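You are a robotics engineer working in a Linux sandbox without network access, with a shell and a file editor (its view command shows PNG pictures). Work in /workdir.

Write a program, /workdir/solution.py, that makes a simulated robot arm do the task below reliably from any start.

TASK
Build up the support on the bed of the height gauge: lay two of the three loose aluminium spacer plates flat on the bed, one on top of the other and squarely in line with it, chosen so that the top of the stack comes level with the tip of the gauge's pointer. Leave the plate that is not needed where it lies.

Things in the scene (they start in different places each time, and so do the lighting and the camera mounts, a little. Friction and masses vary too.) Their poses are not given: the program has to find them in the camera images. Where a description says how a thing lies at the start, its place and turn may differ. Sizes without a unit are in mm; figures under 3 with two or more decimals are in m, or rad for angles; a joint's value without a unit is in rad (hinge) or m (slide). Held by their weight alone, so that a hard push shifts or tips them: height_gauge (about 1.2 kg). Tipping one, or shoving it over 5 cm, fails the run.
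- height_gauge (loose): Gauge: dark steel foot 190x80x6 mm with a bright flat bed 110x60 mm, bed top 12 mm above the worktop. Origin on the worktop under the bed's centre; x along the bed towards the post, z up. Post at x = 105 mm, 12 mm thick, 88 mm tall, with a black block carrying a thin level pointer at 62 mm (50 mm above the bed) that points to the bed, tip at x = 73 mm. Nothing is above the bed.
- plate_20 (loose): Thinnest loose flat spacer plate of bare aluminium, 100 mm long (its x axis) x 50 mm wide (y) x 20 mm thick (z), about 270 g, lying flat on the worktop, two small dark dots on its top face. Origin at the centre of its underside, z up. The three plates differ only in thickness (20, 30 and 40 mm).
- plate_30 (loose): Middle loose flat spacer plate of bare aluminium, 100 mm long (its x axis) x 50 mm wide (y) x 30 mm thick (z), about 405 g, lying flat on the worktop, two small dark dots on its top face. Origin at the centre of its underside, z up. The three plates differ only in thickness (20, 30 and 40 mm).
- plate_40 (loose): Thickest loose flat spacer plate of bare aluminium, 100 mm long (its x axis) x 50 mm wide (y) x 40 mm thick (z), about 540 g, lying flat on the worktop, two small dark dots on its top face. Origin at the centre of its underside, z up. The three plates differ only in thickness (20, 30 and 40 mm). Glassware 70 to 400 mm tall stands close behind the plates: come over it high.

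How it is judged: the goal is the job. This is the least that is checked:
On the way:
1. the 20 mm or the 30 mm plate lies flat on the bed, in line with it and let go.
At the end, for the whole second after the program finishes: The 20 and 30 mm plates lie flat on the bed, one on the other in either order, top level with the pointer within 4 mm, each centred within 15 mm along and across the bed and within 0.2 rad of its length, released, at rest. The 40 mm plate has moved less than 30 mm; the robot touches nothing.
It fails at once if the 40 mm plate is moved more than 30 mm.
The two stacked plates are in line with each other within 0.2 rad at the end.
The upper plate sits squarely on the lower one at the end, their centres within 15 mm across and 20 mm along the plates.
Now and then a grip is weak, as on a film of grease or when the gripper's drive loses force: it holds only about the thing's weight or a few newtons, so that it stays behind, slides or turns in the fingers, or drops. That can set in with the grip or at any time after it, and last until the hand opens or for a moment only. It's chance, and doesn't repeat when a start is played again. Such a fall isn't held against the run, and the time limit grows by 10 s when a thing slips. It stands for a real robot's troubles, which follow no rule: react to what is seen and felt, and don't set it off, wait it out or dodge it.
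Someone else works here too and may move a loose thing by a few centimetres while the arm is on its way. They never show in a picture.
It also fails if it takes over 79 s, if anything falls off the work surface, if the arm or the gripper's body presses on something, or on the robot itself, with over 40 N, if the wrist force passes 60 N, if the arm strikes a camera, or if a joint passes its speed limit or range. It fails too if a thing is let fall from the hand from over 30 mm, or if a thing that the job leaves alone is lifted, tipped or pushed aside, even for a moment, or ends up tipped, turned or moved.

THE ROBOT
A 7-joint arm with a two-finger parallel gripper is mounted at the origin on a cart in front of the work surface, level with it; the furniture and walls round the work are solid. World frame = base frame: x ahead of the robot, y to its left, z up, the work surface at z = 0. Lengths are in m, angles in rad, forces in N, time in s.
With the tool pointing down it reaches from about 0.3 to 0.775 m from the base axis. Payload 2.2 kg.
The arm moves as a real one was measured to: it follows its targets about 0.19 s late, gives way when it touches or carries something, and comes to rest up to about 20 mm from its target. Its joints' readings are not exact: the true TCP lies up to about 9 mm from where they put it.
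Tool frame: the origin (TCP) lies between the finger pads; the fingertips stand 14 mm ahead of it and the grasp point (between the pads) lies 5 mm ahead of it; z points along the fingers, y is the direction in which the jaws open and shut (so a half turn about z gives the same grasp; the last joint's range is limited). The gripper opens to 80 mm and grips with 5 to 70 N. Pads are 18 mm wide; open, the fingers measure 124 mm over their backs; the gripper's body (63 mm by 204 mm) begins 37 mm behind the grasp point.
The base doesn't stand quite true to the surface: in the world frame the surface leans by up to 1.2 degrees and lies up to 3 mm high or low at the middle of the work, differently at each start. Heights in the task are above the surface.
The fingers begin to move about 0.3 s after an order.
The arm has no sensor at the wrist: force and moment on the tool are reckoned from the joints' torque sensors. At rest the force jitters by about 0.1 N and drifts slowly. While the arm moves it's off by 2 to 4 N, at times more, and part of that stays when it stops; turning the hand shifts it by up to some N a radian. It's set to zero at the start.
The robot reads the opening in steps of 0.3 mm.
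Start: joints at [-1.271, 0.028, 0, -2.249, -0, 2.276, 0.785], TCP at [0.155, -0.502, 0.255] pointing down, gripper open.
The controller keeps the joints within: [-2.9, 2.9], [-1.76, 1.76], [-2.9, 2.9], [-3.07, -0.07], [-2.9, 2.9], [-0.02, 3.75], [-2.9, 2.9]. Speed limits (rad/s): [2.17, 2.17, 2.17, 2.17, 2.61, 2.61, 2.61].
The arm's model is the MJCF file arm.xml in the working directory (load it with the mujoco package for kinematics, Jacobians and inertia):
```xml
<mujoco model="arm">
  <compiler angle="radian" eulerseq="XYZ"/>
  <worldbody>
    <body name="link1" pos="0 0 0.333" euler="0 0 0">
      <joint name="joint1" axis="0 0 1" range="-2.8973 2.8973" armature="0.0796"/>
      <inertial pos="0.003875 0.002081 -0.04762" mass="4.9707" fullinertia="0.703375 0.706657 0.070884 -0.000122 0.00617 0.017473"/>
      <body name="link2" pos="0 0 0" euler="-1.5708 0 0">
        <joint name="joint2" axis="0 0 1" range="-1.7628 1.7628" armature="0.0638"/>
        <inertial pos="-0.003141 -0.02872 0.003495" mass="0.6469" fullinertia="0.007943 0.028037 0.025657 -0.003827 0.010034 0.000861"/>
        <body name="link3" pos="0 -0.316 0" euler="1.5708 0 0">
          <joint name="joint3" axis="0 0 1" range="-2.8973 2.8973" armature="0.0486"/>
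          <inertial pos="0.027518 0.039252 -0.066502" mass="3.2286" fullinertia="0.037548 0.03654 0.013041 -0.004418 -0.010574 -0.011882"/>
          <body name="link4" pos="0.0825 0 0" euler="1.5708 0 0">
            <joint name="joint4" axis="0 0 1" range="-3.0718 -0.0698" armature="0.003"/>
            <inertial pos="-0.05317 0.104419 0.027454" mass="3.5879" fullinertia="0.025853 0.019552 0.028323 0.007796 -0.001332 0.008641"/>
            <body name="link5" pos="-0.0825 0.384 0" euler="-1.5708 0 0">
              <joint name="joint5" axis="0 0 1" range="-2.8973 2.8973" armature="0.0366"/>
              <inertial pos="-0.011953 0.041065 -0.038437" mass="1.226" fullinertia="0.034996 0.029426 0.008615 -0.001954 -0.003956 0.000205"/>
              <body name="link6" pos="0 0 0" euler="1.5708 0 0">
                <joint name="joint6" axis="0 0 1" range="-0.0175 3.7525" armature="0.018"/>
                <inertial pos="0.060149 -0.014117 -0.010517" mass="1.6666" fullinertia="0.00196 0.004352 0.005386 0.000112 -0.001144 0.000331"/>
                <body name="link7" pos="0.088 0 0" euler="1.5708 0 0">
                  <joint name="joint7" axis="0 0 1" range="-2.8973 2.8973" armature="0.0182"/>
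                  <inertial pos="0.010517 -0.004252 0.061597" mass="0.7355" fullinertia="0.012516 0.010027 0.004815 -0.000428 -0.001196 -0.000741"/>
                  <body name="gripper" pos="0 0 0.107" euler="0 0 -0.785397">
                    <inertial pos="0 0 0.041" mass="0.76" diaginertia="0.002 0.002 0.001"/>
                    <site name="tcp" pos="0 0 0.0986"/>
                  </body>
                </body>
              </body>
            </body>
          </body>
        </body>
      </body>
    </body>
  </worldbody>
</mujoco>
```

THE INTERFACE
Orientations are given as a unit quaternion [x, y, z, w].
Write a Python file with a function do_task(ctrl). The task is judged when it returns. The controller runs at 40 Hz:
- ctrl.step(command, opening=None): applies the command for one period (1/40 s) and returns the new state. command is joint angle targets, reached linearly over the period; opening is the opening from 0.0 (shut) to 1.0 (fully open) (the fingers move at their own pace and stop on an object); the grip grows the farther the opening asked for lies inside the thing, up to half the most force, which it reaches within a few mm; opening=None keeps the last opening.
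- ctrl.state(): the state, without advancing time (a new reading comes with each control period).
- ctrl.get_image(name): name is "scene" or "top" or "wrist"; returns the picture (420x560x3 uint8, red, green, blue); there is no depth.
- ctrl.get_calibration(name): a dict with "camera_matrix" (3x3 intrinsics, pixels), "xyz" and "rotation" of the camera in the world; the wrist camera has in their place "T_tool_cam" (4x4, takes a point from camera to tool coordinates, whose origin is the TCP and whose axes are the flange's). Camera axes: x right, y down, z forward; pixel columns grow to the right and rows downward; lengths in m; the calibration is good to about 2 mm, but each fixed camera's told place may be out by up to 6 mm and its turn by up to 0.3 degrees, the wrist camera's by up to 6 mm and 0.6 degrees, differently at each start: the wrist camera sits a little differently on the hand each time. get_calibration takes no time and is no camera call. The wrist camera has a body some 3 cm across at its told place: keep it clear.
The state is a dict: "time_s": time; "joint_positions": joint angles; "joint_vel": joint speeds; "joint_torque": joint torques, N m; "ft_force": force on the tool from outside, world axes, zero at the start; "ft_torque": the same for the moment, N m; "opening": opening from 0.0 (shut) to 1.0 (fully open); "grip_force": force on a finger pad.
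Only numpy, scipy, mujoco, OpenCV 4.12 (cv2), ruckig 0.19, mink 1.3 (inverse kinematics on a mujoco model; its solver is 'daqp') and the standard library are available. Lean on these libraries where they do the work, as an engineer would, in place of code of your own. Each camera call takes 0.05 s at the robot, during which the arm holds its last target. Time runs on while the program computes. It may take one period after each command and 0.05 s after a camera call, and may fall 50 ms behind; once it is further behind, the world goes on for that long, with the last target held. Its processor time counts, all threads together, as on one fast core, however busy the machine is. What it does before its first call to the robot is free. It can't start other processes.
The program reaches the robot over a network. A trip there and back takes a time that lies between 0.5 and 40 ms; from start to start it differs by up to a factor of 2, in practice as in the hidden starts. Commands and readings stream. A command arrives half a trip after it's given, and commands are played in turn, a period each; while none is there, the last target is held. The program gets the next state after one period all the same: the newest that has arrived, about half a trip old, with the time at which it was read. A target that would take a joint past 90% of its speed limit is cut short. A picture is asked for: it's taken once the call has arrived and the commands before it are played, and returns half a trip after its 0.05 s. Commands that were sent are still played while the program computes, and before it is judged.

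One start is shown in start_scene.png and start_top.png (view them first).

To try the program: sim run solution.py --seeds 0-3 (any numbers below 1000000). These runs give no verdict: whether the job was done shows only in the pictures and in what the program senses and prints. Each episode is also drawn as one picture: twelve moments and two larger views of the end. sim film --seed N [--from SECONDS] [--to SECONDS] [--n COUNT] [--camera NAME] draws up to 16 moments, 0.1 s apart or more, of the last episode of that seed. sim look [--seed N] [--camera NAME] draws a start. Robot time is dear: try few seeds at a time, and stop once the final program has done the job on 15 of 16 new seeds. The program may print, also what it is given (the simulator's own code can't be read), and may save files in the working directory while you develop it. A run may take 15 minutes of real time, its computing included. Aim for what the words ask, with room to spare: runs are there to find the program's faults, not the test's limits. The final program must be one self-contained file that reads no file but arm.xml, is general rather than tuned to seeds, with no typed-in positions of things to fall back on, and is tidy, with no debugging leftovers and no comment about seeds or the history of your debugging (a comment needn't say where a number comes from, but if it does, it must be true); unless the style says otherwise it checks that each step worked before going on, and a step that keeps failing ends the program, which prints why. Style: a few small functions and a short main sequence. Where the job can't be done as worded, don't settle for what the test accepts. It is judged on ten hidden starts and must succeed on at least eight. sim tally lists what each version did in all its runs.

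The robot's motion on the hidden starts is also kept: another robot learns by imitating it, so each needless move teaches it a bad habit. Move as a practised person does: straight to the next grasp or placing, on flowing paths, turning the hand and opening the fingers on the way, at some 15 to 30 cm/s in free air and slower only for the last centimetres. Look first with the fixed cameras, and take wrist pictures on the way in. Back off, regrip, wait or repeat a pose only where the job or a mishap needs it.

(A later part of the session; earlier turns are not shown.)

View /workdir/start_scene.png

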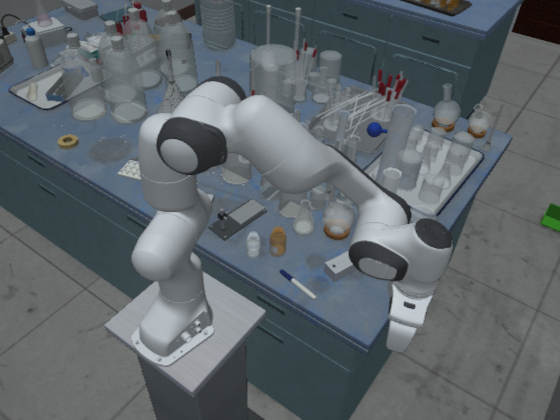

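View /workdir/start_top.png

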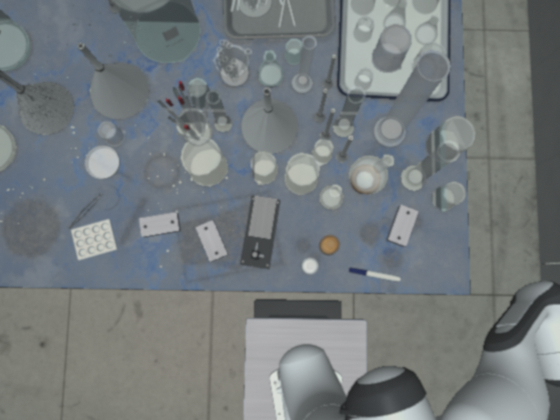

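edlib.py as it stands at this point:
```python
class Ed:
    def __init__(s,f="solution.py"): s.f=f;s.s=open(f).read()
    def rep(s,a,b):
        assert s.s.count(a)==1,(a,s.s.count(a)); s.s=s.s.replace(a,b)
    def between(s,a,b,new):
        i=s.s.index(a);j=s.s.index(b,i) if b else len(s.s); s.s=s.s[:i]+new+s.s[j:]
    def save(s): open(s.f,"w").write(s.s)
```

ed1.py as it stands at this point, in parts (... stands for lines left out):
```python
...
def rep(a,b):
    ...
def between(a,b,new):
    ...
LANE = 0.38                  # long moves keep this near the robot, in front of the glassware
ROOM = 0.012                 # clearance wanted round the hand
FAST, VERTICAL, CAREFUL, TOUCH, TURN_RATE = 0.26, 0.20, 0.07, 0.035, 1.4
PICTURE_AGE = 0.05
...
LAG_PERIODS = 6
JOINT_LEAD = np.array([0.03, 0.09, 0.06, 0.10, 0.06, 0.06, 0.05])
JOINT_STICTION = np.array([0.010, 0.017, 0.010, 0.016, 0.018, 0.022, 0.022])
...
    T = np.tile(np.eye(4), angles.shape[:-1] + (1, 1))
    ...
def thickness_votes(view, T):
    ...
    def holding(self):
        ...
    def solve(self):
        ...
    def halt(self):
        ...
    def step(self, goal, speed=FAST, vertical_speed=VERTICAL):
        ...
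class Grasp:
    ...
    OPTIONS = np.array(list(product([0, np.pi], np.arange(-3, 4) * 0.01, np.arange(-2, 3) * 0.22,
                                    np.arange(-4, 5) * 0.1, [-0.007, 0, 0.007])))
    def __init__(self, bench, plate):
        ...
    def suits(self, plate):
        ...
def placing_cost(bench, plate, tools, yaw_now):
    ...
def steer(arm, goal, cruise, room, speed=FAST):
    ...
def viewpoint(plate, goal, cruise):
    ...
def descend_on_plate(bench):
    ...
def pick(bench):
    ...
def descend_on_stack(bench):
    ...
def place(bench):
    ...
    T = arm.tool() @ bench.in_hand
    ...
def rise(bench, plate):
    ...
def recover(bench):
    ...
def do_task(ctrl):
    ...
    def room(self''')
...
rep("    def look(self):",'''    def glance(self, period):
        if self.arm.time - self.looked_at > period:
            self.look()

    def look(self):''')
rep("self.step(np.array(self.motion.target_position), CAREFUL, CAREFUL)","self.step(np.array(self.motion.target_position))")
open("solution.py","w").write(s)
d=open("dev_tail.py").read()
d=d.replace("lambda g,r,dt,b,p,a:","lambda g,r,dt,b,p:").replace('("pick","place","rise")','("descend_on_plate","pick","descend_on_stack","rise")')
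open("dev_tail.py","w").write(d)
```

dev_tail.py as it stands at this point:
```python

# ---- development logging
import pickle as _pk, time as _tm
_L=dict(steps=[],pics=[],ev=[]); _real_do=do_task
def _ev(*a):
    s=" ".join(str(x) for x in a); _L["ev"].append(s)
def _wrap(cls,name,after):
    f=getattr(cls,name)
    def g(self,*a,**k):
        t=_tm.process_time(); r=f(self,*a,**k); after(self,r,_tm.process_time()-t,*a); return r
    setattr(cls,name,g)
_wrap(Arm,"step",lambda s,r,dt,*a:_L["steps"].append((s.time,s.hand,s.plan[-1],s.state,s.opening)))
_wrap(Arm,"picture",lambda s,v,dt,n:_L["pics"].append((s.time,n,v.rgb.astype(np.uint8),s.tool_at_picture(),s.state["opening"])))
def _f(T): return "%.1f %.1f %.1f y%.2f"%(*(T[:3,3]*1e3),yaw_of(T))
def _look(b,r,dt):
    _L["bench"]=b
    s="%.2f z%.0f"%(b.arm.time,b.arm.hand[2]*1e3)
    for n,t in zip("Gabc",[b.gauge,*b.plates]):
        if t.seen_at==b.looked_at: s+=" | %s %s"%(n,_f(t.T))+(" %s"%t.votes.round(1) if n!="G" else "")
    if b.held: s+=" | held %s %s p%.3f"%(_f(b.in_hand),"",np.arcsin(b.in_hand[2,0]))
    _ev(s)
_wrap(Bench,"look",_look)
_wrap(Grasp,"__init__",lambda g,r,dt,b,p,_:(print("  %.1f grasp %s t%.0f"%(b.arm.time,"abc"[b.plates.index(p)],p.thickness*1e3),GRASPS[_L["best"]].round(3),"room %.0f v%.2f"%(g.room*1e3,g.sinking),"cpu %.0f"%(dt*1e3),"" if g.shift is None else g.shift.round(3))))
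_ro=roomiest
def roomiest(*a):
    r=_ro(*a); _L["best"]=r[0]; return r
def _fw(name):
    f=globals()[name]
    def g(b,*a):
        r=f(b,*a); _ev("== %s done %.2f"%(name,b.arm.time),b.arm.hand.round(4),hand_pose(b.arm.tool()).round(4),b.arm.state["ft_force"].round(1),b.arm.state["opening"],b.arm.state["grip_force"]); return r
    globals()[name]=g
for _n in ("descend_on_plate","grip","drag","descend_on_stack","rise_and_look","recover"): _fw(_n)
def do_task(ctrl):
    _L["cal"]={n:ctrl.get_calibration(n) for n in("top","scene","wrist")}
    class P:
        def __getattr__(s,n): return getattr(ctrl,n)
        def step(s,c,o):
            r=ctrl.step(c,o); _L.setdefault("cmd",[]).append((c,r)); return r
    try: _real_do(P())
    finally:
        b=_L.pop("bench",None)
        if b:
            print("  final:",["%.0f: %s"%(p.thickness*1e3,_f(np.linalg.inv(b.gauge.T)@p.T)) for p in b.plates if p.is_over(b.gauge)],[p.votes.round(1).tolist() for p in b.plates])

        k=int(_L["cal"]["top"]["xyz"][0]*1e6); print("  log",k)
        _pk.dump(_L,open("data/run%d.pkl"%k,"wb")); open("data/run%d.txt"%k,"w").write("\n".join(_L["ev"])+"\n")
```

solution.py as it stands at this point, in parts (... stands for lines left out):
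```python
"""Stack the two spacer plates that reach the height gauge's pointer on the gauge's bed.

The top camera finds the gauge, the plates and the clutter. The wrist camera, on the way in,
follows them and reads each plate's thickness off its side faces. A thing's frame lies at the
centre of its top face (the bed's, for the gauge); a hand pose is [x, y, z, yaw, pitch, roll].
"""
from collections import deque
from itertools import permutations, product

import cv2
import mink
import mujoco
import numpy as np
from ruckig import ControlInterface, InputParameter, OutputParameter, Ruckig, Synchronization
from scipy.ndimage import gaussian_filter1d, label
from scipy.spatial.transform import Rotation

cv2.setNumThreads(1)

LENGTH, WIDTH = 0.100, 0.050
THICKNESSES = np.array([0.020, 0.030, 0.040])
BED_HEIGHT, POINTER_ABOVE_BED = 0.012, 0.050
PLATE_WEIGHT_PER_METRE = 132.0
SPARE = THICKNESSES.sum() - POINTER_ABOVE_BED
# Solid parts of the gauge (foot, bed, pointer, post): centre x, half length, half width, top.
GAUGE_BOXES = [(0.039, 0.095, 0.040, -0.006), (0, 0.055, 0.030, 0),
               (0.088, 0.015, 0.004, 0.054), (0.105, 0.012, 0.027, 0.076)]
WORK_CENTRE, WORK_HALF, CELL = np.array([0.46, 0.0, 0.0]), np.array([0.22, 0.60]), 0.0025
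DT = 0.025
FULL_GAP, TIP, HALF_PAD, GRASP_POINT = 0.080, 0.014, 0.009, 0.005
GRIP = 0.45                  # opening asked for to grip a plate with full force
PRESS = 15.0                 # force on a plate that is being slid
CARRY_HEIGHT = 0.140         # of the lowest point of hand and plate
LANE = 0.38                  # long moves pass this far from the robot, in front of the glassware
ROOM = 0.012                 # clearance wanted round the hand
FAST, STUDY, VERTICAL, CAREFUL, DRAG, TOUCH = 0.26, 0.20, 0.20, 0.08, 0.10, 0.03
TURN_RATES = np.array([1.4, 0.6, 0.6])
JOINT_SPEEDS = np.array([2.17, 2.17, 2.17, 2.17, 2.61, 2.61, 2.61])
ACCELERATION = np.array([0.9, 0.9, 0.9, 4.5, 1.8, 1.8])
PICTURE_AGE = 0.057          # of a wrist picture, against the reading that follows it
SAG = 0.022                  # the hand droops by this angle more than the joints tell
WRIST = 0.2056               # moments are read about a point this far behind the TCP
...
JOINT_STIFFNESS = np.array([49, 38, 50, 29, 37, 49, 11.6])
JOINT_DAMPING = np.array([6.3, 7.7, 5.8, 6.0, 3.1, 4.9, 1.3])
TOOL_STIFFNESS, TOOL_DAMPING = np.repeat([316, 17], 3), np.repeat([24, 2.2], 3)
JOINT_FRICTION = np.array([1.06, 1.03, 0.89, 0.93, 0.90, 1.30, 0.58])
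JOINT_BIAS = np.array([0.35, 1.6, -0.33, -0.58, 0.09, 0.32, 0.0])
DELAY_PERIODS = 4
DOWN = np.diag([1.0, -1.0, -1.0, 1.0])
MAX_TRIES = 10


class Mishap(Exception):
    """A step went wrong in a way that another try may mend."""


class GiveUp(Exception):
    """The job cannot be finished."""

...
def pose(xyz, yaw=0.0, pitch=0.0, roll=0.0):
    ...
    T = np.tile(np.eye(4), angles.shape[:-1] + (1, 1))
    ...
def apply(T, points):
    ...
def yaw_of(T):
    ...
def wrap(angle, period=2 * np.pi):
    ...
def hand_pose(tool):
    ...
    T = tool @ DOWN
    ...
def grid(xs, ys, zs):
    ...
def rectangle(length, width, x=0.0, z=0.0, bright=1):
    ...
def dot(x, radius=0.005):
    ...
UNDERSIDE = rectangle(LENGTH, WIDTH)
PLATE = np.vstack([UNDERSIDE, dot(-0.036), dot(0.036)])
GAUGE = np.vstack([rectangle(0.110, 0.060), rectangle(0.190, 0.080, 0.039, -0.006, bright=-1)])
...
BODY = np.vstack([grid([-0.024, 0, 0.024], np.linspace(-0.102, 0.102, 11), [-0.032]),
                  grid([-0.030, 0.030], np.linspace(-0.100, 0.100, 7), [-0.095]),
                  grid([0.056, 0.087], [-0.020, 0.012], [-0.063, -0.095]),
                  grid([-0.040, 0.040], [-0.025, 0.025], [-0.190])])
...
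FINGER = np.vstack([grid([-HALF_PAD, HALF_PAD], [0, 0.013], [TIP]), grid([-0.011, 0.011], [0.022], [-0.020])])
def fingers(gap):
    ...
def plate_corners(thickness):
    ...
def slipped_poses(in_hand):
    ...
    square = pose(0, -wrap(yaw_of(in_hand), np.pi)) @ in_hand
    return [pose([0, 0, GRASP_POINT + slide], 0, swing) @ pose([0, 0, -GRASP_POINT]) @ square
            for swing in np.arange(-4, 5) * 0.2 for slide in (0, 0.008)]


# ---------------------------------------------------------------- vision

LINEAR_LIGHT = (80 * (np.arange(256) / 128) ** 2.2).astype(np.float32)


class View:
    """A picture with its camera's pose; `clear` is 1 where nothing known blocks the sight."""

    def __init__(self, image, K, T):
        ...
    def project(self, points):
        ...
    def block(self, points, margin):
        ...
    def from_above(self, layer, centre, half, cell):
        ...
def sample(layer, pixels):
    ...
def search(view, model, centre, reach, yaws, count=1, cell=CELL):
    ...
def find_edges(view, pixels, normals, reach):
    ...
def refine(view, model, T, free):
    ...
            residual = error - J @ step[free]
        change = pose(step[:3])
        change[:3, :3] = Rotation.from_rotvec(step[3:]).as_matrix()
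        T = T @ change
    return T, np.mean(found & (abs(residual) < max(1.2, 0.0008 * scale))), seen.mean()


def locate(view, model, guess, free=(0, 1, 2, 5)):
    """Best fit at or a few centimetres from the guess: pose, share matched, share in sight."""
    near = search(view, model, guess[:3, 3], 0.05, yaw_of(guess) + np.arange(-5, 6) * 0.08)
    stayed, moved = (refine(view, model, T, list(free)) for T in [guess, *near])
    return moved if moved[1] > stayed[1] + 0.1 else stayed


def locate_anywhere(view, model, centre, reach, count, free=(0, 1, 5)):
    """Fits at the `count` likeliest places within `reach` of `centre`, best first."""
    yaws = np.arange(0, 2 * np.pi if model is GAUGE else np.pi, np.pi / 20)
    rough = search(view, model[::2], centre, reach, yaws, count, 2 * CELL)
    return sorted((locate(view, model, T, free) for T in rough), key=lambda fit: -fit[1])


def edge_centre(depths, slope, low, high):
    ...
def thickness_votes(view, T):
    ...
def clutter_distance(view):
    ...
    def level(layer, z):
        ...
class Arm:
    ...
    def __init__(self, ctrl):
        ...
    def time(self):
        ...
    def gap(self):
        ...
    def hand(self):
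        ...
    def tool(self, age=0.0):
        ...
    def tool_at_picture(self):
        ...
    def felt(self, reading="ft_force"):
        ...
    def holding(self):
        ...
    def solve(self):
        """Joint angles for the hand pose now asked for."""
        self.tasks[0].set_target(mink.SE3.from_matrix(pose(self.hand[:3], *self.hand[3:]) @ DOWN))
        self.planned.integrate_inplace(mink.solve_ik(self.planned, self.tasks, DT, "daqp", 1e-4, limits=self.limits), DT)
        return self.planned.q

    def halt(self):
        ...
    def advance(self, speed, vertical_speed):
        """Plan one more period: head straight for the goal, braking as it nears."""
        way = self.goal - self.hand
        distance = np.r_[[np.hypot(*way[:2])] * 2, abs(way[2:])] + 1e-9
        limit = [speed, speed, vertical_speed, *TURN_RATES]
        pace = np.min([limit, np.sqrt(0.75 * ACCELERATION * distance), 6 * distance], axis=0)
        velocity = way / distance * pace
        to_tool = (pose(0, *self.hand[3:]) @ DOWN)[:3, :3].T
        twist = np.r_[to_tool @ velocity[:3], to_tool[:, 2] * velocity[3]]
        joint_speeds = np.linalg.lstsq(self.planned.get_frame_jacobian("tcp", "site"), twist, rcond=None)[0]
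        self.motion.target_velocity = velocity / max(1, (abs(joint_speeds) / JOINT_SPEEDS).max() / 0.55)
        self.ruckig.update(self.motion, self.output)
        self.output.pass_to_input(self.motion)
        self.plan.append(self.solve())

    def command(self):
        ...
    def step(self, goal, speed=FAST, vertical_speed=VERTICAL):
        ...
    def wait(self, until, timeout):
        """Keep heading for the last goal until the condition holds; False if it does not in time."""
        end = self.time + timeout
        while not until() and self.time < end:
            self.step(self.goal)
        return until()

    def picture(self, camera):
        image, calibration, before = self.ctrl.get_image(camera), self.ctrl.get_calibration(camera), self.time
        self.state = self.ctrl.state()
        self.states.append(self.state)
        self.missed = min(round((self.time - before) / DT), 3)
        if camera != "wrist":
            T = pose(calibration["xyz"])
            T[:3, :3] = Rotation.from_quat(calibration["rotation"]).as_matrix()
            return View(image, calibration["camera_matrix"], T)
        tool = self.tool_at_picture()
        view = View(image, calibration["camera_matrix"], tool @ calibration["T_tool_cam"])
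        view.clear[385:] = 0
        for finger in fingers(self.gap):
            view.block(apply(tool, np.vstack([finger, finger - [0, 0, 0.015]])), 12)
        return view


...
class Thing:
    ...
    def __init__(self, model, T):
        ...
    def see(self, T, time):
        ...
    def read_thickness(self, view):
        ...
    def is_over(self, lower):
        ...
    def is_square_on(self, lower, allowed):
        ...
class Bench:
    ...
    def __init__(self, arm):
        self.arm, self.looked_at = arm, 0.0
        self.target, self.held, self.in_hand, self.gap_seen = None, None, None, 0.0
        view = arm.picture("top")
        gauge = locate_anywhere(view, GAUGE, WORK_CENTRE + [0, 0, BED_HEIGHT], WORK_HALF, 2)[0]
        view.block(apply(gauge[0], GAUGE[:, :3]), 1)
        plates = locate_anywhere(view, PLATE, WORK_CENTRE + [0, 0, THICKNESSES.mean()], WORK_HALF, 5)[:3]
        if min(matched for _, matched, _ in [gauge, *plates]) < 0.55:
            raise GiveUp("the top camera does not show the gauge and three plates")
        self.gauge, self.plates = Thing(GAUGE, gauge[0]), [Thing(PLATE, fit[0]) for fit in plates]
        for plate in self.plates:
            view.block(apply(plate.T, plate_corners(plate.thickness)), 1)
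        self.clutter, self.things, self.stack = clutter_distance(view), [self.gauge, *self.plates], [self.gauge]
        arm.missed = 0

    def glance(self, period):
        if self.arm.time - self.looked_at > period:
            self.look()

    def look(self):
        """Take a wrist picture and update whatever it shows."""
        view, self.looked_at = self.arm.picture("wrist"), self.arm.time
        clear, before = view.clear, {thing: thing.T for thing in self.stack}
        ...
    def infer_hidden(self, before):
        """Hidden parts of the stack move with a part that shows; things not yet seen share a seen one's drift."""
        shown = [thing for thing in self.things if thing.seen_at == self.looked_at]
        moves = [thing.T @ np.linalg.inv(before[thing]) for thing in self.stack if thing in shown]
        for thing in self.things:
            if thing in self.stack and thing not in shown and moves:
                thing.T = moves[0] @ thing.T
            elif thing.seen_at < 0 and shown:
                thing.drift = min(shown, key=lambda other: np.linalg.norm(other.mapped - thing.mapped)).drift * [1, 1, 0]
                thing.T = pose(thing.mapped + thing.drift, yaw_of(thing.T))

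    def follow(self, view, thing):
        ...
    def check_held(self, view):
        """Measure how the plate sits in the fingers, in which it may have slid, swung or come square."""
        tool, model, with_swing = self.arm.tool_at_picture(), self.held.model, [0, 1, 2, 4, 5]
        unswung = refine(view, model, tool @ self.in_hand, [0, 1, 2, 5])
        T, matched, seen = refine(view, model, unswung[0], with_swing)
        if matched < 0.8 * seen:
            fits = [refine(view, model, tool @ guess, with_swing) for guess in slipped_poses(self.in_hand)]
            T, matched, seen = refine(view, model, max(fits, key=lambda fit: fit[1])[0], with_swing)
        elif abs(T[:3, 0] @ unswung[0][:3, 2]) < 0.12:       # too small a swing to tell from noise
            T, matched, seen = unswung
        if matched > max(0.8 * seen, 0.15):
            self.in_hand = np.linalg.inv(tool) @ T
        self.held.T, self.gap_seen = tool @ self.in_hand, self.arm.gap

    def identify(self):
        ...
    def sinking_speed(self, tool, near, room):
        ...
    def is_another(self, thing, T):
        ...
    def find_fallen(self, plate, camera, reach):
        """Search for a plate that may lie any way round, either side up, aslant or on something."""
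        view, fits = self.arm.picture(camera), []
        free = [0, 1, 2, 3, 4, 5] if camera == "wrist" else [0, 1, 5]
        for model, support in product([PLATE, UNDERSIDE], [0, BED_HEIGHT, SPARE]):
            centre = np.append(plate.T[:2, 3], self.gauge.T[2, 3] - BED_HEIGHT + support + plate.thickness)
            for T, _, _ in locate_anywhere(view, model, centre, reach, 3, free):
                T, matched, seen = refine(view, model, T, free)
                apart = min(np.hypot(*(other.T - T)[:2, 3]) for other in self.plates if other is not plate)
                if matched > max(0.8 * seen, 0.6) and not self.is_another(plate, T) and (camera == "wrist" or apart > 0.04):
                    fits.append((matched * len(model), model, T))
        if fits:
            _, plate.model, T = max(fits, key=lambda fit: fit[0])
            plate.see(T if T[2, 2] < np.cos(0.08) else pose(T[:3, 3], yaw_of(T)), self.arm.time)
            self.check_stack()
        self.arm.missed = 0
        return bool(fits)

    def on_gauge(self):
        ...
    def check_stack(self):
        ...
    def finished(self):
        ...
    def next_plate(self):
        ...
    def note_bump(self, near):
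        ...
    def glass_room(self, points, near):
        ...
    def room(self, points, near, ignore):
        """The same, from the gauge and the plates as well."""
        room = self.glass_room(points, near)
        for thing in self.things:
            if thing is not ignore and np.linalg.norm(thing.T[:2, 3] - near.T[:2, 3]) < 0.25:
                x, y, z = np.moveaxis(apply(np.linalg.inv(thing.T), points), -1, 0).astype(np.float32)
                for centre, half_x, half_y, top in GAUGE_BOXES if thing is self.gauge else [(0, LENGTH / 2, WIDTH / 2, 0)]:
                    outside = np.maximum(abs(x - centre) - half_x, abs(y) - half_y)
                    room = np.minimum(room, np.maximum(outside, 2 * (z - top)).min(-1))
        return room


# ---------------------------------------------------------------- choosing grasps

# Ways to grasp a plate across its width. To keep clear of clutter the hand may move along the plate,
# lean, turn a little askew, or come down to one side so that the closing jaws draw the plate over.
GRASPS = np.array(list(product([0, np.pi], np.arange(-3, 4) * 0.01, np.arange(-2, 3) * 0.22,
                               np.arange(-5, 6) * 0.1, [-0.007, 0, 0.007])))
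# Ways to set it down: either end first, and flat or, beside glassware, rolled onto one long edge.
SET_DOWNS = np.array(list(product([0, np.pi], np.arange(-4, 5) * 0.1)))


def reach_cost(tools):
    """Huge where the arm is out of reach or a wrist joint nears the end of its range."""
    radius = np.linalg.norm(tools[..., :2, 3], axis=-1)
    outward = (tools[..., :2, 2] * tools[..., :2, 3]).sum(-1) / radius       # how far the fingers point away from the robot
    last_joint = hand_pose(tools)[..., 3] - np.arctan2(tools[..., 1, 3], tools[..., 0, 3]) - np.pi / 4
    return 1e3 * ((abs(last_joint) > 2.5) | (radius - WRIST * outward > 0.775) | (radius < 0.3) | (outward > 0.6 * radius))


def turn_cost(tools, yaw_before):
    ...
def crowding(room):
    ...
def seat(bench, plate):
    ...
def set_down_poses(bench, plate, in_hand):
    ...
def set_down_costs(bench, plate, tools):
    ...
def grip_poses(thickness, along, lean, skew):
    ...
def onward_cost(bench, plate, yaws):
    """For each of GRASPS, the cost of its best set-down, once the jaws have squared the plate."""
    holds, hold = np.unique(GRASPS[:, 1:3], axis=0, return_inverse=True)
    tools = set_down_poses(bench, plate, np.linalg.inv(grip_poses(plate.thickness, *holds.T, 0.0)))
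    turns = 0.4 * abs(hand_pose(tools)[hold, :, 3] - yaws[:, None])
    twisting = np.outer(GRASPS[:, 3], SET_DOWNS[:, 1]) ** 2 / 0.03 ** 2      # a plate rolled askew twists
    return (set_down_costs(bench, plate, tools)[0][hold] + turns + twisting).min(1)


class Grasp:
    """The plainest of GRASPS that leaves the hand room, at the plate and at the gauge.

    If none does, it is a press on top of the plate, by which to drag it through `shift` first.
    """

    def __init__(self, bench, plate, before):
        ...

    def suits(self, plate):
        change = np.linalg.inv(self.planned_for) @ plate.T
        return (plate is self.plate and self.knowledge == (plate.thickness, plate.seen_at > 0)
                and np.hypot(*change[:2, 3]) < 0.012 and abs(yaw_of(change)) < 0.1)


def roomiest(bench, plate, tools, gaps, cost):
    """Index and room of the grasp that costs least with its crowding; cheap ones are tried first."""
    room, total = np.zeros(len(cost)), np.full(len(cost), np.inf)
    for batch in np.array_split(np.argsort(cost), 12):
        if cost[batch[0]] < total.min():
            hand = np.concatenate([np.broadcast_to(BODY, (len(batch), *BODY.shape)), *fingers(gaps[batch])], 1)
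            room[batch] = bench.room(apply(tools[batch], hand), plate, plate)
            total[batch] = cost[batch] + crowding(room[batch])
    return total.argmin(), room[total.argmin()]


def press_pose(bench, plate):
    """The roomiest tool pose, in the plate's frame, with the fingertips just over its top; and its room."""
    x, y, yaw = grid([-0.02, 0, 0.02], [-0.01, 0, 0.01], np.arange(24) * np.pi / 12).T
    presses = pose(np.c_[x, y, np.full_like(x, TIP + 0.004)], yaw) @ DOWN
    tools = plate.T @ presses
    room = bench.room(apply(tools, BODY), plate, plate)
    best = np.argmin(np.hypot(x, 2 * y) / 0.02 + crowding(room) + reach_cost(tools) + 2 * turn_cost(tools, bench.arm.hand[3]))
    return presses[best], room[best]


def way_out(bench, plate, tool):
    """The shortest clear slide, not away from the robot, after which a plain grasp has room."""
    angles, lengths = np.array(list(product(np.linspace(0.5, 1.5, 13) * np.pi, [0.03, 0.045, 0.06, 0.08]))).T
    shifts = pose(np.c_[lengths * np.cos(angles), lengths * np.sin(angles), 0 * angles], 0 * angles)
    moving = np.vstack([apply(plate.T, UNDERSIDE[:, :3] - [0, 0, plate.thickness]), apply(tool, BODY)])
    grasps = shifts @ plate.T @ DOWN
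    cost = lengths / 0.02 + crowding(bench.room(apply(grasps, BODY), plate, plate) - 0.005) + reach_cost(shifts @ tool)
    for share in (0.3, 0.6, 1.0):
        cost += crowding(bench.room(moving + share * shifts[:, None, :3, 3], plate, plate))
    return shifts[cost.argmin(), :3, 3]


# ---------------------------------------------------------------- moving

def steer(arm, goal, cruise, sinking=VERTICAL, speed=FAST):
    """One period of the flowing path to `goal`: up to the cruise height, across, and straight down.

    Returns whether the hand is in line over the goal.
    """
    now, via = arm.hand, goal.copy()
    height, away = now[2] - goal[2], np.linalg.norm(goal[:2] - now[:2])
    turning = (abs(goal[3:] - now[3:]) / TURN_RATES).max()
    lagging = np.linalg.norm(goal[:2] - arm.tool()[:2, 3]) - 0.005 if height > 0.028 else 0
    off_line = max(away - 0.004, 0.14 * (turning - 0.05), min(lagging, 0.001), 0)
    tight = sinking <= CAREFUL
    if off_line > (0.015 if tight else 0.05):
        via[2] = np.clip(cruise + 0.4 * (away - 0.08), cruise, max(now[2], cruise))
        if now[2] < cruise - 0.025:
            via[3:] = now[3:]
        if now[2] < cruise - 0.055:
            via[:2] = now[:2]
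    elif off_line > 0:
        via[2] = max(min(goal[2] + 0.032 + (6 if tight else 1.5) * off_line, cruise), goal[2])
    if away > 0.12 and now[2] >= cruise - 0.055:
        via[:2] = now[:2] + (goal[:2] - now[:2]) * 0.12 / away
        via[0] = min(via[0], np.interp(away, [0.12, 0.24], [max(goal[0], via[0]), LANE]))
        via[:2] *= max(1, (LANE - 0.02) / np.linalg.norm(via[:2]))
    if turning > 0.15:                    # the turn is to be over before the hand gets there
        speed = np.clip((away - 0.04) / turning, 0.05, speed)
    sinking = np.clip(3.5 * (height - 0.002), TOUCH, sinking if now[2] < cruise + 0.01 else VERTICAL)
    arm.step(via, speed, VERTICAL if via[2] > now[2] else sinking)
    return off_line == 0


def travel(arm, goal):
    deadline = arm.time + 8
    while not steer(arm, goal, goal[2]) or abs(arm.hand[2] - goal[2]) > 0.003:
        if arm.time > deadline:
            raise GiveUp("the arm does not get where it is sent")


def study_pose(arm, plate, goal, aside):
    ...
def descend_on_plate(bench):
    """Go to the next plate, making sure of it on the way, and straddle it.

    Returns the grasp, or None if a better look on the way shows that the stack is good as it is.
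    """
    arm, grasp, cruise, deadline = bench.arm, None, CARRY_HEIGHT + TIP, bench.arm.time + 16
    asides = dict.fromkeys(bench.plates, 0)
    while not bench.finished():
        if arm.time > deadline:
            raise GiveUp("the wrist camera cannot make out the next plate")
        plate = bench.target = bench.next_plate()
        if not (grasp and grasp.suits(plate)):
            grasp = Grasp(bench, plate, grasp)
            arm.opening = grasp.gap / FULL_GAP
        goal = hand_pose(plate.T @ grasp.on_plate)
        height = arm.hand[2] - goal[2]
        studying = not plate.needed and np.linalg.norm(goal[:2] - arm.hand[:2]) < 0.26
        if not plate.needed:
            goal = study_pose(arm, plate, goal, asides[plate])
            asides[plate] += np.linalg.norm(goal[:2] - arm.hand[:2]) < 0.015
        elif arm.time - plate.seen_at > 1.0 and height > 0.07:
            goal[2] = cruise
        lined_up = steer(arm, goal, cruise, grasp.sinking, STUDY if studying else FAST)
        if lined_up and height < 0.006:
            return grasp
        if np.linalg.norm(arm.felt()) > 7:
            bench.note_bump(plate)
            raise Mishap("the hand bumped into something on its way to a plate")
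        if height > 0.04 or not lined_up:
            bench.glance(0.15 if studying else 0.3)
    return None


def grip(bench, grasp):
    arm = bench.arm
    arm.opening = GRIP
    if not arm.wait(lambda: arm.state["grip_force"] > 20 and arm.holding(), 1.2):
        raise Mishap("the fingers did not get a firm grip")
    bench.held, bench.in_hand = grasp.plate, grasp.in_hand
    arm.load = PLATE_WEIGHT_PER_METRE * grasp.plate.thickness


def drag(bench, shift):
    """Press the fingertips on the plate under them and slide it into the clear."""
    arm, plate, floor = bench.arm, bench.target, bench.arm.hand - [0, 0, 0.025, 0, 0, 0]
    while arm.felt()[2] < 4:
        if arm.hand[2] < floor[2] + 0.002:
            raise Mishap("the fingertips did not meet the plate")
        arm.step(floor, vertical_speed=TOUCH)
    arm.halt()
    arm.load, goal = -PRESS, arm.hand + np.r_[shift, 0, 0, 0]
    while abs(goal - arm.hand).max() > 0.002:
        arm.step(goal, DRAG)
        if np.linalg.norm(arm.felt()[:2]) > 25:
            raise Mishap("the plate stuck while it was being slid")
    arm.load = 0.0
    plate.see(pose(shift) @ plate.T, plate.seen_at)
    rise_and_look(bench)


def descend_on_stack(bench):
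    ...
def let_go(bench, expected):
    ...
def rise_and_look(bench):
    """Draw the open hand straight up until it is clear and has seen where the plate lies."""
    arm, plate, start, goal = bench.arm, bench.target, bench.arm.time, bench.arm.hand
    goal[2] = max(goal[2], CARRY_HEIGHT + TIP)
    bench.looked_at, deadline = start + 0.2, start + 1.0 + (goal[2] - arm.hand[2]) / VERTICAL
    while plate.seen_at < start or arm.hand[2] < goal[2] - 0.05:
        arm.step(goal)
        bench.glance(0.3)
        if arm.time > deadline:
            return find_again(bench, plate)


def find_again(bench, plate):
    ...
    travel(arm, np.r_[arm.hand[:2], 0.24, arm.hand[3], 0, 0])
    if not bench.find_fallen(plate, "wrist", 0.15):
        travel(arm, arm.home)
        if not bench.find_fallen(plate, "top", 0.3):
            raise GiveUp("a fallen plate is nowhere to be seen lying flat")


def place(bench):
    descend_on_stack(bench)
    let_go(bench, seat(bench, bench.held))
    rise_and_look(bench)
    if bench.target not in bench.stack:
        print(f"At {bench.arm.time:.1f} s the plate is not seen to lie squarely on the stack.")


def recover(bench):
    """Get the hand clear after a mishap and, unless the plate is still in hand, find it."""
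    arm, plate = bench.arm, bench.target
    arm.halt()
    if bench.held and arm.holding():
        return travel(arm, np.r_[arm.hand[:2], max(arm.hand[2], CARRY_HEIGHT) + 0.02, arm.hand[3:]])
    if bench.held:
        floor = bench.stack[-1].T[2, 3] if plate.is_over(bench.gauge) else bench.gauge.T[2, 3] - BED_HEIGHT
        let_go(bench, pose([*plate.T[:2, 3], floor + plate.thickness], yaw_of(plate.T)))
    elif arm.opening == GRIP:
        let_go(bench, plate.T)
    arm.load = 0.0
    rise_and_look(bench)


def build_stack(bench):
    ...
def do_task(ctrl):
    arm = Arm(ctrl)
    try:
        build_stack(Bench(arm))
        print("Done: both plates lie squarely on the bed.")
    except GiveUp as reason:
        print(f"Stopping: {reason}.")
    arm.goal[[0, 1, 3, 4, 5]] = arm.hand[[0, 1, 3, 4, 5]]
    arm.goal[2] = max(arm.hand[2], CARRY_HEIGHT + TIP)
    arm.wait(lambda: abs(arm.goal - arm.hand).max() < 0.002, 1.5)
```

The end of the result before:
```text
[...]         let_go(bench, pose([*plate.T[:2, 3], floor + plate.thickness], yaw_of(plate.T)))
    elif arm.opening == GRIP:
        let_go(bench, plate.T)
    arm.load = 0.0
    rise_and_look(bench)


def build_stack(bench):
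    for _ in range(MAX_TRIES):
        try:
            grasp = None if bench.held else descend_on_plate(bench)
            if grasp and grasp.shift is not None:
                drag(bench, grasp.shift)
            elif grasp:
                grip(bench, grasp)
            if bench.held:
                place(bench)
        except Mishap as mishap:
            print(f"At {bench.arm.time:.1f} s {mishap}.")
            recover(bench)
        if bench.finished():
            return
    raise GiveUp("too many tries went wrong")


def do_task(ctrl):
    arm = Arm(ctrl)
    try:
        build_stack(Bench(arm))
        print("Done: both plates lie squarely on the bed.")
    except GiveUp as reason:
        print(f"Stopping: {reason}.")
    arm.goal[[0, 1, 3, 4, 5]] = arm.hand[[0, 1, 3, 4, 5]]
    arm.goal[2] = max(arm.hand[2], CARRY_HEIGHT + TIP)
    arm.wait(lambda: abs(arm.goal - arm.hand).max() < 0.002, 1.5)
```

```bash
cd /workdir && cp solution.py sol_v20.py && python - <<'E'
from edlib import Ed
e=Ed()
e.between('"""Stack the two','from collections','''"""Stack the two spacer plates that reach the height gauge's pointer on the gauge's bed.

The top camera finds the gauge, the plates and the clutter. The wrist camera, on the way in,
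follows them, reads each plate's thickness off its side faces and watches the plate in hand.
Grasps are chosen to keep the hand clear of the glassware. The main sequence is build_stack.

A thing's frame lies at the centre of its top face (the bed's, for the gauge).
A hand pose is [x, y, z, yaw, pitch, roll], all angles zero with the fingers pointing down.
"""
''')
e.between("LENGTH, WIDTH = ","class Mishap",'''# The things, and the part of the bench that is searched for them.
LENGTH, WIDTH = 0.100, 0.050
THICKNESSES = np.array([0.020, 0.030, 0.040])
BED_HEIGHT, POINTER_ABOVE_BED = 0.012, 0.050
SPARE = THICKNESSES.sum() - POINTER_ABOVE_BED
WEIGHT_PER_THICKNESS = 132.0
# Solid boxes: centre x, half length, half width, top. The gauge's are its foot, bed, pointer and post.
PLATE_BOXES = [(0, LENGTH / 2, WIDTH / 2, 0)]
GAUGE_BOXES = [(0.039, 0.095, 0.040, -0.006), (0, 0.055, 0.030, 0),
               (0.088, 0.015, 0.004, 0.054), (0.105, 0.012, 0.027, 0.076)]
WORK_CENTRE, WORK_HALF, CELL = np.array([0.46, 0.0, 0.0]), np.array([0.22, 0.60]), 0.0025

# The robot.
DT, DELAY_PERIODS = 0.025, 4
DOWN = np.diag([1.0, -1.0, -1.0, 1.0])
FULL_GAP, TIP, HALF_PAD, GRASP_POINT = 0.080, 0.014, 0.009, 0.005
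JOINT_SPEEDS = np.array([2.17, 2.17, 2.17, 2.17, 2.61, 2.61, 2.61])
WRIST = 0.2056               # moments are read about a point this far behind the TCP
PICTURE_AGE = 0.057          # of a wrist picture, against the reading that follows it
SAG = 0.022                  # the hand droops by this angle more than the joints tell
# Its servo, fitted to recorded motion: springs and dampers at the joints and at the tool.
JOINT_STIFFNESS = np.array([49, 38, 50, 29, 37, 49, 11.6])
JOINT_DAMPING = np.array([6.3, 7.7, 5.8, 6.0, 3.1, 4.9, 1.3])
TOOL_STIFFNESS, TOOL_DAMPING = np.repeat([316, 17], 3), np.repeat([24, 2.2], 3)
JOINT_FRICTION = np.array([1.06, 1.03, 0.89, 0.93, 0.90, 1.30, 0.58])
JOINT_BIAS = np.array([0.35, 1.6, -0.33, -0.58, 0.09, 0.32, 0.0])

# How it moves.
FAST, STUDY, VERTICAL, CAREFUL, DRAG, TOUCH = 0.26, 0.20, 0.20, 0.08, 0.10, 0.03
TURN_RATES = np.array([1.4, 0.6, 0.6])
ACCELERATION = np.array([0.9, 0.9, 0.9, 4.5, 1.8, 1.8])
GRIP = 0.45                  # opening asked for to grip a plate
PRESS = 15.0                 # force on a plate that is being slid
CARRY_HEIGHT = 0.140         # of the fingertips, or of the underside of a plate in hand
LANE = 0.38                  # long moves pass this far from the robot, in front of the glassware
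ROOM = 0.012                 # clearance wanted round the hand
MAX_TRIES = 10


''')
e.rep("PLATE_WEIGHT_PER_METRE * grasp","WEIGHT_PER_THICKNESS * grasp")
# named degrees of freedom
e.rep("LINEAR_LIGHT = (","# Which of (x, y, z, roll, pitch, yaw) a fit may change.\nSLIDING, LEVEL, SWINGING, FREE = [0, 1, 5], [0, 1, 2, 5], [0, 1, 2, 4, 5], [0, 1, 2, 3, 4, 5]\nLINEAR_LIGHT = (")
e.rep("free=(0, 1, 2, 5)","free=LEVEL");e.rep("free=(0, 1, 5)","free=SLIDING");e.rep("T, list(free))","T, free)")
e.rep("tool, model, with_swing = self.arm.tool_at_picture(), self.held.model, [0, 1, 2, 4, 5]","tool, model = self.arm.tool_at_picture(), self.held.model")
e.rep("tool @ self.in_hand, [0, 1, 2, 5])","tool @ self.in_hand, LEVEL)");e.s=e.s.replace("with_swing","SWINGING")
e.rep('[0, 1, 2, 3, 4, 5] if camera == "wrist" else [0, 1, 5]','FREE if camera == "wrist" else SLIDING')
e.rep("        view.clear[385:] = 0\n","        view.clear[385:] = 0              # the gripper's body\n")
e.rep('''    def picture(self, camera):
''','''    def picture(self, camera):
        """A View from the named camera; in the wrist camera's, the hand itself is blocked out."""
''')
e.rep('''        self.planned.integrate_inplace(mink.solve_ik(self.planned, self.tasks, DT, "daqp", 1e-4, limits=self.limits), DT)
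''','''        velocity = mink.solve_ik(self.planned, self.tasks, DT, "daqp", 1e-4, limits=self.limits)
        self.planned.integrate_inplace(velocity, DT)
''')
e.rep("braking as it nears.","braking as it nears and easing off for fast joints.")
e.rep('''                thing.drift = min(shown, key=lambda other: np.linalg.norm(other.mapped - thing.mapped)).drift * [1, 1, 0]
''','''                nearest = min(shown, key=lambda other: np.linalg.norm(other.mapped - thing.mapped))
                thing.drift = nearest.drift * [1, 1, 0]
''')
e.rep('''                if matched > max(0.8 * seen, 0.6) and not self.is_another(plate, T) and (camera == "wrist" or apart > 0.04):
''','''                distinct = not self.is_another(plate, T) if camera == "wrist" else apart > 0.04
                if distinct and matched > max(0.8 * seen, 0.6):
''')
e.rep("GAUGE_BOXES if thing is self.gauge else [(0, LENGTH / 2, WIDTH / 2, 0)]:","GAUGE_BOXES if thing is self.gauge else PLATE_BOXES:")
e.rep('''        self.target, self.held, self.in_hand, self.gap_seen = None, None, None, 0.0
''','''        self.target, self.held = None, None       # the plate being worked on, and the same once it is gripped
        self.in_hand, self.gap_seen = None, 0.0   # its pose in the tool frame, and the gap when that was measured
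''')
e.rep('''    def glance(self, period):
''','''    def glance(self, period):
        """Look, if the last look is longer ago than `period`."""
''')
e.between("GRASPS = np.array","# Ways to set it down",'''GRASPS = np.array(list(product([0, np.pi], np.arange(-3, 4) * 0.01, np.arange(-2, 3) * 0.22,
                               np.arange(-5, 6) * 0.1, [-0.007, 0, 0.007])))
FLIP, ALONG, LEAN, SKEW, ASIDE = GRASPS.T
SPANS = WIDTH / np.cos(SKEW) + 2 * HALF_PAD * np.tan(abs(SKEW)) + 2 * abs(ASIDE)
GAPS = np.minimum(SPANS + 0.022, FULL_GAP)
AWKWARDNESS = ((ALONG / 0.015) ** 2 + (LEAN / 0.22) ** 2 + (SKEW / 0.14) ** 2 + (ALONG * SKEW / 0.006) ** 2
               + abs(ASIDE) / 0.010 + 1e3 * (SPANS > FULL_GAP - 0.010))
''')
e.rep("either end first, and flat","either way round, and flat")
e.rep('''    outward = (tools[..., :2, 2] * tools[..., :2, 3]).sum(-1) / radius       # how far the fingers point away from the robot
''','''    outward = (tools[..., :2, 2] * tools[..., :2, 3]).sum(-1) / radius    # of the fingers, away from the robot
''')
e.rep('''    return 1e3 * ((abs(last_joint) > 2.5) | (radius - WRIST * outward > 0.775) | (radius < 0.3) | (outward > 0.6 * radius))
''','''    out_of_reach = (radius < 0.3) | (radius - WRIST * outward > 0.775)
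    return 1e3 * (out_of_reach | (outward > 0.6 * radius) | (abs(last_joint) > 2.5))
''')
e.rep("np.unique(GRASPS[:, 1:3], axis=0","np.unique(np.c_[ALONG, LEAN], axis=0");e.rep("np.outer(GRASPS[:, 3], SET","np.outer(SKEW, SET")
e.between("class Grasp:","def roomiest","")
e.rep("def roomiest(bench, plate, tools, gaps, cost):","def roomiest(bench, plate, tools, cost):");e.rep("fingers(gaps[batch])","fingers(GAPS[batch])")
e.rep('''    best = np.argmin(np.hypot(x, 2 * y) / 0.02 + crowding(room) + reach_cost(tools) + 2 * turn_cost(tools, bench.arm.hand[3]))
    return presses[best], room[best]
''','''    cost = np.hypot(x, 2 * y) / 0.02 + crowding(room) + reach_cost(tools) + 2 * turn_cost(tools, bench.arm.hand[3])
    return presses[cost.argmin()], room[cost.argmin()]
''')
e.between("def way_out","# ---------------------------------------------------------------- moving",'''def way_out(bench, plate, tool):
    """A short clear slide, sideways or towards the robot, after which a plain grasp has room."""
    angles, lengths = np.array(list(product(np.linspace(0.5, 1.5, 13) * np.pi, [0.03, 0.045, 0.06, 0.08]))).T
    shifts = np.c_[lengths * np.cos(angles), lengths * np.sin(angles), 0 * angles]
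    ends = pose(shifts, 0 * angles) @ plate.T
    near_edge = min(WORK_CENTRE[0] - WORK_HALF[0] + 0.7 * LENGTH, plate.T[0, 3] - 0.001)
    cost = (lengths / 0.02 + crowding(bench.room(apply(ends @ DOWN, BODY), plate, plate) - 0.005)
            + 1e3 * (ends[:, 0, 3] < near_edge))
    moving = np.vstack([apply(plate.T, UNDERSIDE[:, :3] - [0, 0, plate.thickness]), apply(tool, BODY)])
    for share in (0.3, 0.6, 1.0):
        cost += crowding(bench.room(moving + share * shifts[:, None], plate, plate))
    return shifts[cost.argmin()]


class Grasp:
    """The plainest of GRASPS that leaves the hand room, at the plate and at the gauge.

    If none does, it is a press on top of the plate, by which to slide it through `shift` first.
    """

    def __init__(self, bench, plate, before):
        self.plate, self.planned_for, self.knowledge = plate, plate.T, (plate.thickness, plate.seen_at > 0)
        grips = grip_poses(plate.thickness, ALONG, LEAN, SKEW)
        on_plate = pose(0, FLIP) @ grips @ pose(np.outer(ASIDE, [0, 1, 0]), 0 * ASIDE)
        tools = plate.T @ on_plate
        cost = (AWKWARDNESS + reach_cost(tools) + turn_cost(tools, bench.arm.hand[3])
                + onward_cost(bench, plate, hand_pose(tools)[:, 3]))
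        if before and before.plate is plate:
            cost[before.choice] -= 2      # no change of mind for a small gain
        self.choice, room = roomiest(bench, plate, tools, cost)
        self.on_plate, self.in_hand = on_plate[self.choice], np.linalg.inv(grips[self.choice])
        self.gap, self.shift = GAPS[self.choice], None
        if room < 0 and not plate.is_over(bench.gauge):
            self.on_plate, room = press_pose(bench, plate)
            self.gap, self.shift = 0.016, way_out(bench, plate, plate.T @ self.on_plate)
        self.sinking = bench.sinking_speed(plate.T @ self.on_plate, plate, room)

    def suits(self, plate):
        """Whether this is still the plate, and the state of it, that the grasp was chosen for."""
        change = np.linalg.inv(self.planned_for) @ plate.T
        return (plate is self.plate and self.knowledge == (plate.thickness, plate.seen_at > 0)
                and np.hypot(*change[:2, 3]) < 0.012 and abs(yaw_of(change)) < 0.1)


''')
e.between("def steer(","def travel",'''def waypoint(now, goal, cruise, off_line, tight):
    """The hand pose to head for: up to the cruise height, along the lane, and down a funnel to the goal."""
    via, away = goal.copy(), np.linalg.norm(goal[:2] - now[:2])
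    if off_line > (0.015 if tight else 0.05):
        via[2] = np.clip(cruise + 0.4 * (away - 0.08), cruise, max(now[2], cruise))
        if now[2] < cruise - 0.025:
            via[3:] = now[3:]
        if now[2] < cruise - 0.055:
            via[:2] = now[:2]
        elif away > 0.12:
            via[:2] = now[:2] + (goal[:2] - now[:2]) * 0.12 / away
            via[0] = min(via[0], np.interp(away, [0.12, 0.24], [max(goal[0], via[0]), LANE]))
            via[:2] *= max(1, (LANE - 0.02) / np.linalg.norm(via[:2]))
    elif off_line > 0:
        via[2] = max(min(goal[2] + 0.032 + (6 if tight else 1.5) * off_line, cruise), goal[2])
    return via


def steer(arm, goal, cruise, sinking=VERTICAL, speed=FAST):
    """One period of the flowing path to `goal`; returns whether the hand is in line over it."""
    now = arm.hand
    height, away = now[2] - goal[2], np.linalg.norm(goal[:2] - now[:2])
    turning = (abs(goal[3:] - now[3:]) / TURN_RATES).max()
    lagging = np.linalg.norm(goal[:2] - arm.tool()[:2, 3]) - 0.005 if height > 0.028 else 0
    off_line = max(away - 0.004, 0.14 * (turning - 0.05), min(lagging, 0.001), 0)
    via = waypoint(now, goal, cruise, off_line, tight=sinking <= CAREFUL)
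    if turning > 0.15:                    # the turn is to be over before the hand gets there
        speed = np.clip((away - 0.04) / turning, 0.05, speed)
    sinking = np.clip(3.5 * (height - 0.002), TOUCH, sinking if now[2] < cruise + 0.01 else VERTICAL)
    arm.step(via, speed, VERTICAL if via[2] > now[2] else sinking)
    return off_line == 0


''')
e.rep("plate.seen_at > 1.0 and height > 0.07:\n","plate.seen_at > 0.9 and height > 0.07:     # it may have been moved: see it first\n")
e.rep('''def grip(bench, grasp):
''','''def grip(bench, grasp):
    """Close the fingers and check that they hold the plate firmly."""
''')
e.rep('''def place(bench):
''','''def place(bench):
    """Lay the plate in hand on the stack; one that does not lie squarely is taken up again next."""
''')
e.rep("    arm.load = 0.0\n    plate.see(pose(shift)","    arm.load = 0.0\n    plate.see(pose(shift)")
e.rep('''    arm.goal[[0, 1, 3, 4, 5]] = arm.hand[[0, 1, 3, 4, 5]]
    arm.goal[2] = max(arm.hand[2], CARRY_HEIGHT + TIP)
''','''    arm.goal = overhead(arm)
''')
e.rep('''    arm, plate, start, goal = bench.arm, bench.target, bench.arm.time, bench.arm.hand
    goal[2] = max(goal[2], CARRY_HEIGHT + TIP)
''','''    arm, plate, start, goal = bench.arm, bench.target, bench.arm.time, overhead(bench.arm)
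''')
e.rep("return travel(arm, np.r_[arm.hand[:2], max(arm.hand[2], CARRY_HEIGHT) + 0.02, arm.hand[3:]])","return travel(arm, overhead(arm) + [0, 0, 0.015, 0, 0, 0])")
e.rep('''def travel(arm, goal):
''','''def overhead(arm):
    """The present hand pose, raised to where the fingertips are at the carrying height."""
    return np.r_[arm.hand[:2], max(arm.hand[2], CARRY_HEIGHT + TIP), arm.hand[3:]]


def travel(arm, goal):
''')
e.save()
d=Ed("dev_tail.py");d.rep('"room %.0f v%.2f"%(g.room*1e3,g.sinking)','"v%.2f"%g.sinking');d.save()
E
awk 'length>120 {print FILENAME": "FNR}' solution.py; python -m pyflakes solution.py 2>&1 | head -3; OMP_NUM_THREADS=1 python t19.py "[None]" && sim run solution.py --seeds 100-103 | sed 's/(forces smoothed.*limit)//'
```

```text
None 
  mean [20.72  0.65  0.59 29.27  0.34  0.52  3.1   2.1   2.84  0.  ] 
  p90  [21.97  1.9   0.65 38.97  0.56  1.07  3.3   2.56  2.93  0.01] 
  max  [28.58  4.66  0.65 48.73  1.15  1.3   3.39  2.82  2.98  0.02] ['232393', '289868', '246320']
seed 100: ran (28.38 s, 0.17 s of it while the program computed)
  peaks : {'wrist_N': 7.64, 'joint_speed': 0.66}
  printed:
    Stopping: the wrist camera cannot make out the next plate.
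seed 101: ran (20.47 s, 0.17 s of it while the program computed)
  peaks : {'wrist_N': 8.38, 'joint_speed': 0.73}
  printed:
    Done: both plates lie squarely on the bed.
seed 102: ran (24.77 s, 0.3 s of it while the program computed)
  peaks : {'wrist_N': 18.08, 'joint_speed': 0.65}; upsets: ['plate_20 was moved 26 mm at 4.5 s']
  printed:
    At 6.4 s the plate slipped from the fingers.
    Done: both plates lie squarely on the bed.
seed 103: ran (26.19 s, 0.17 s of it while the program computed)
  peaks : {'wrist_N': 6.36, 'joint_speed': 0.52}; upsets: ['plate_20 was moved 18 mm at 2.9 s']
  printed:
    Stopping: the wrist camera cannot make out the next plate.
seed 100 drawn, picture: /workdir/pics/film_84_100.png
seed 101 drawn, picture: /workdir/pics/film_84_101.png
seed 102 drawn, picture: /workdir/pics/film_84_102.png
seed 103 drawn, picture: /workdir/pics/film_84_103.png
4 run
```

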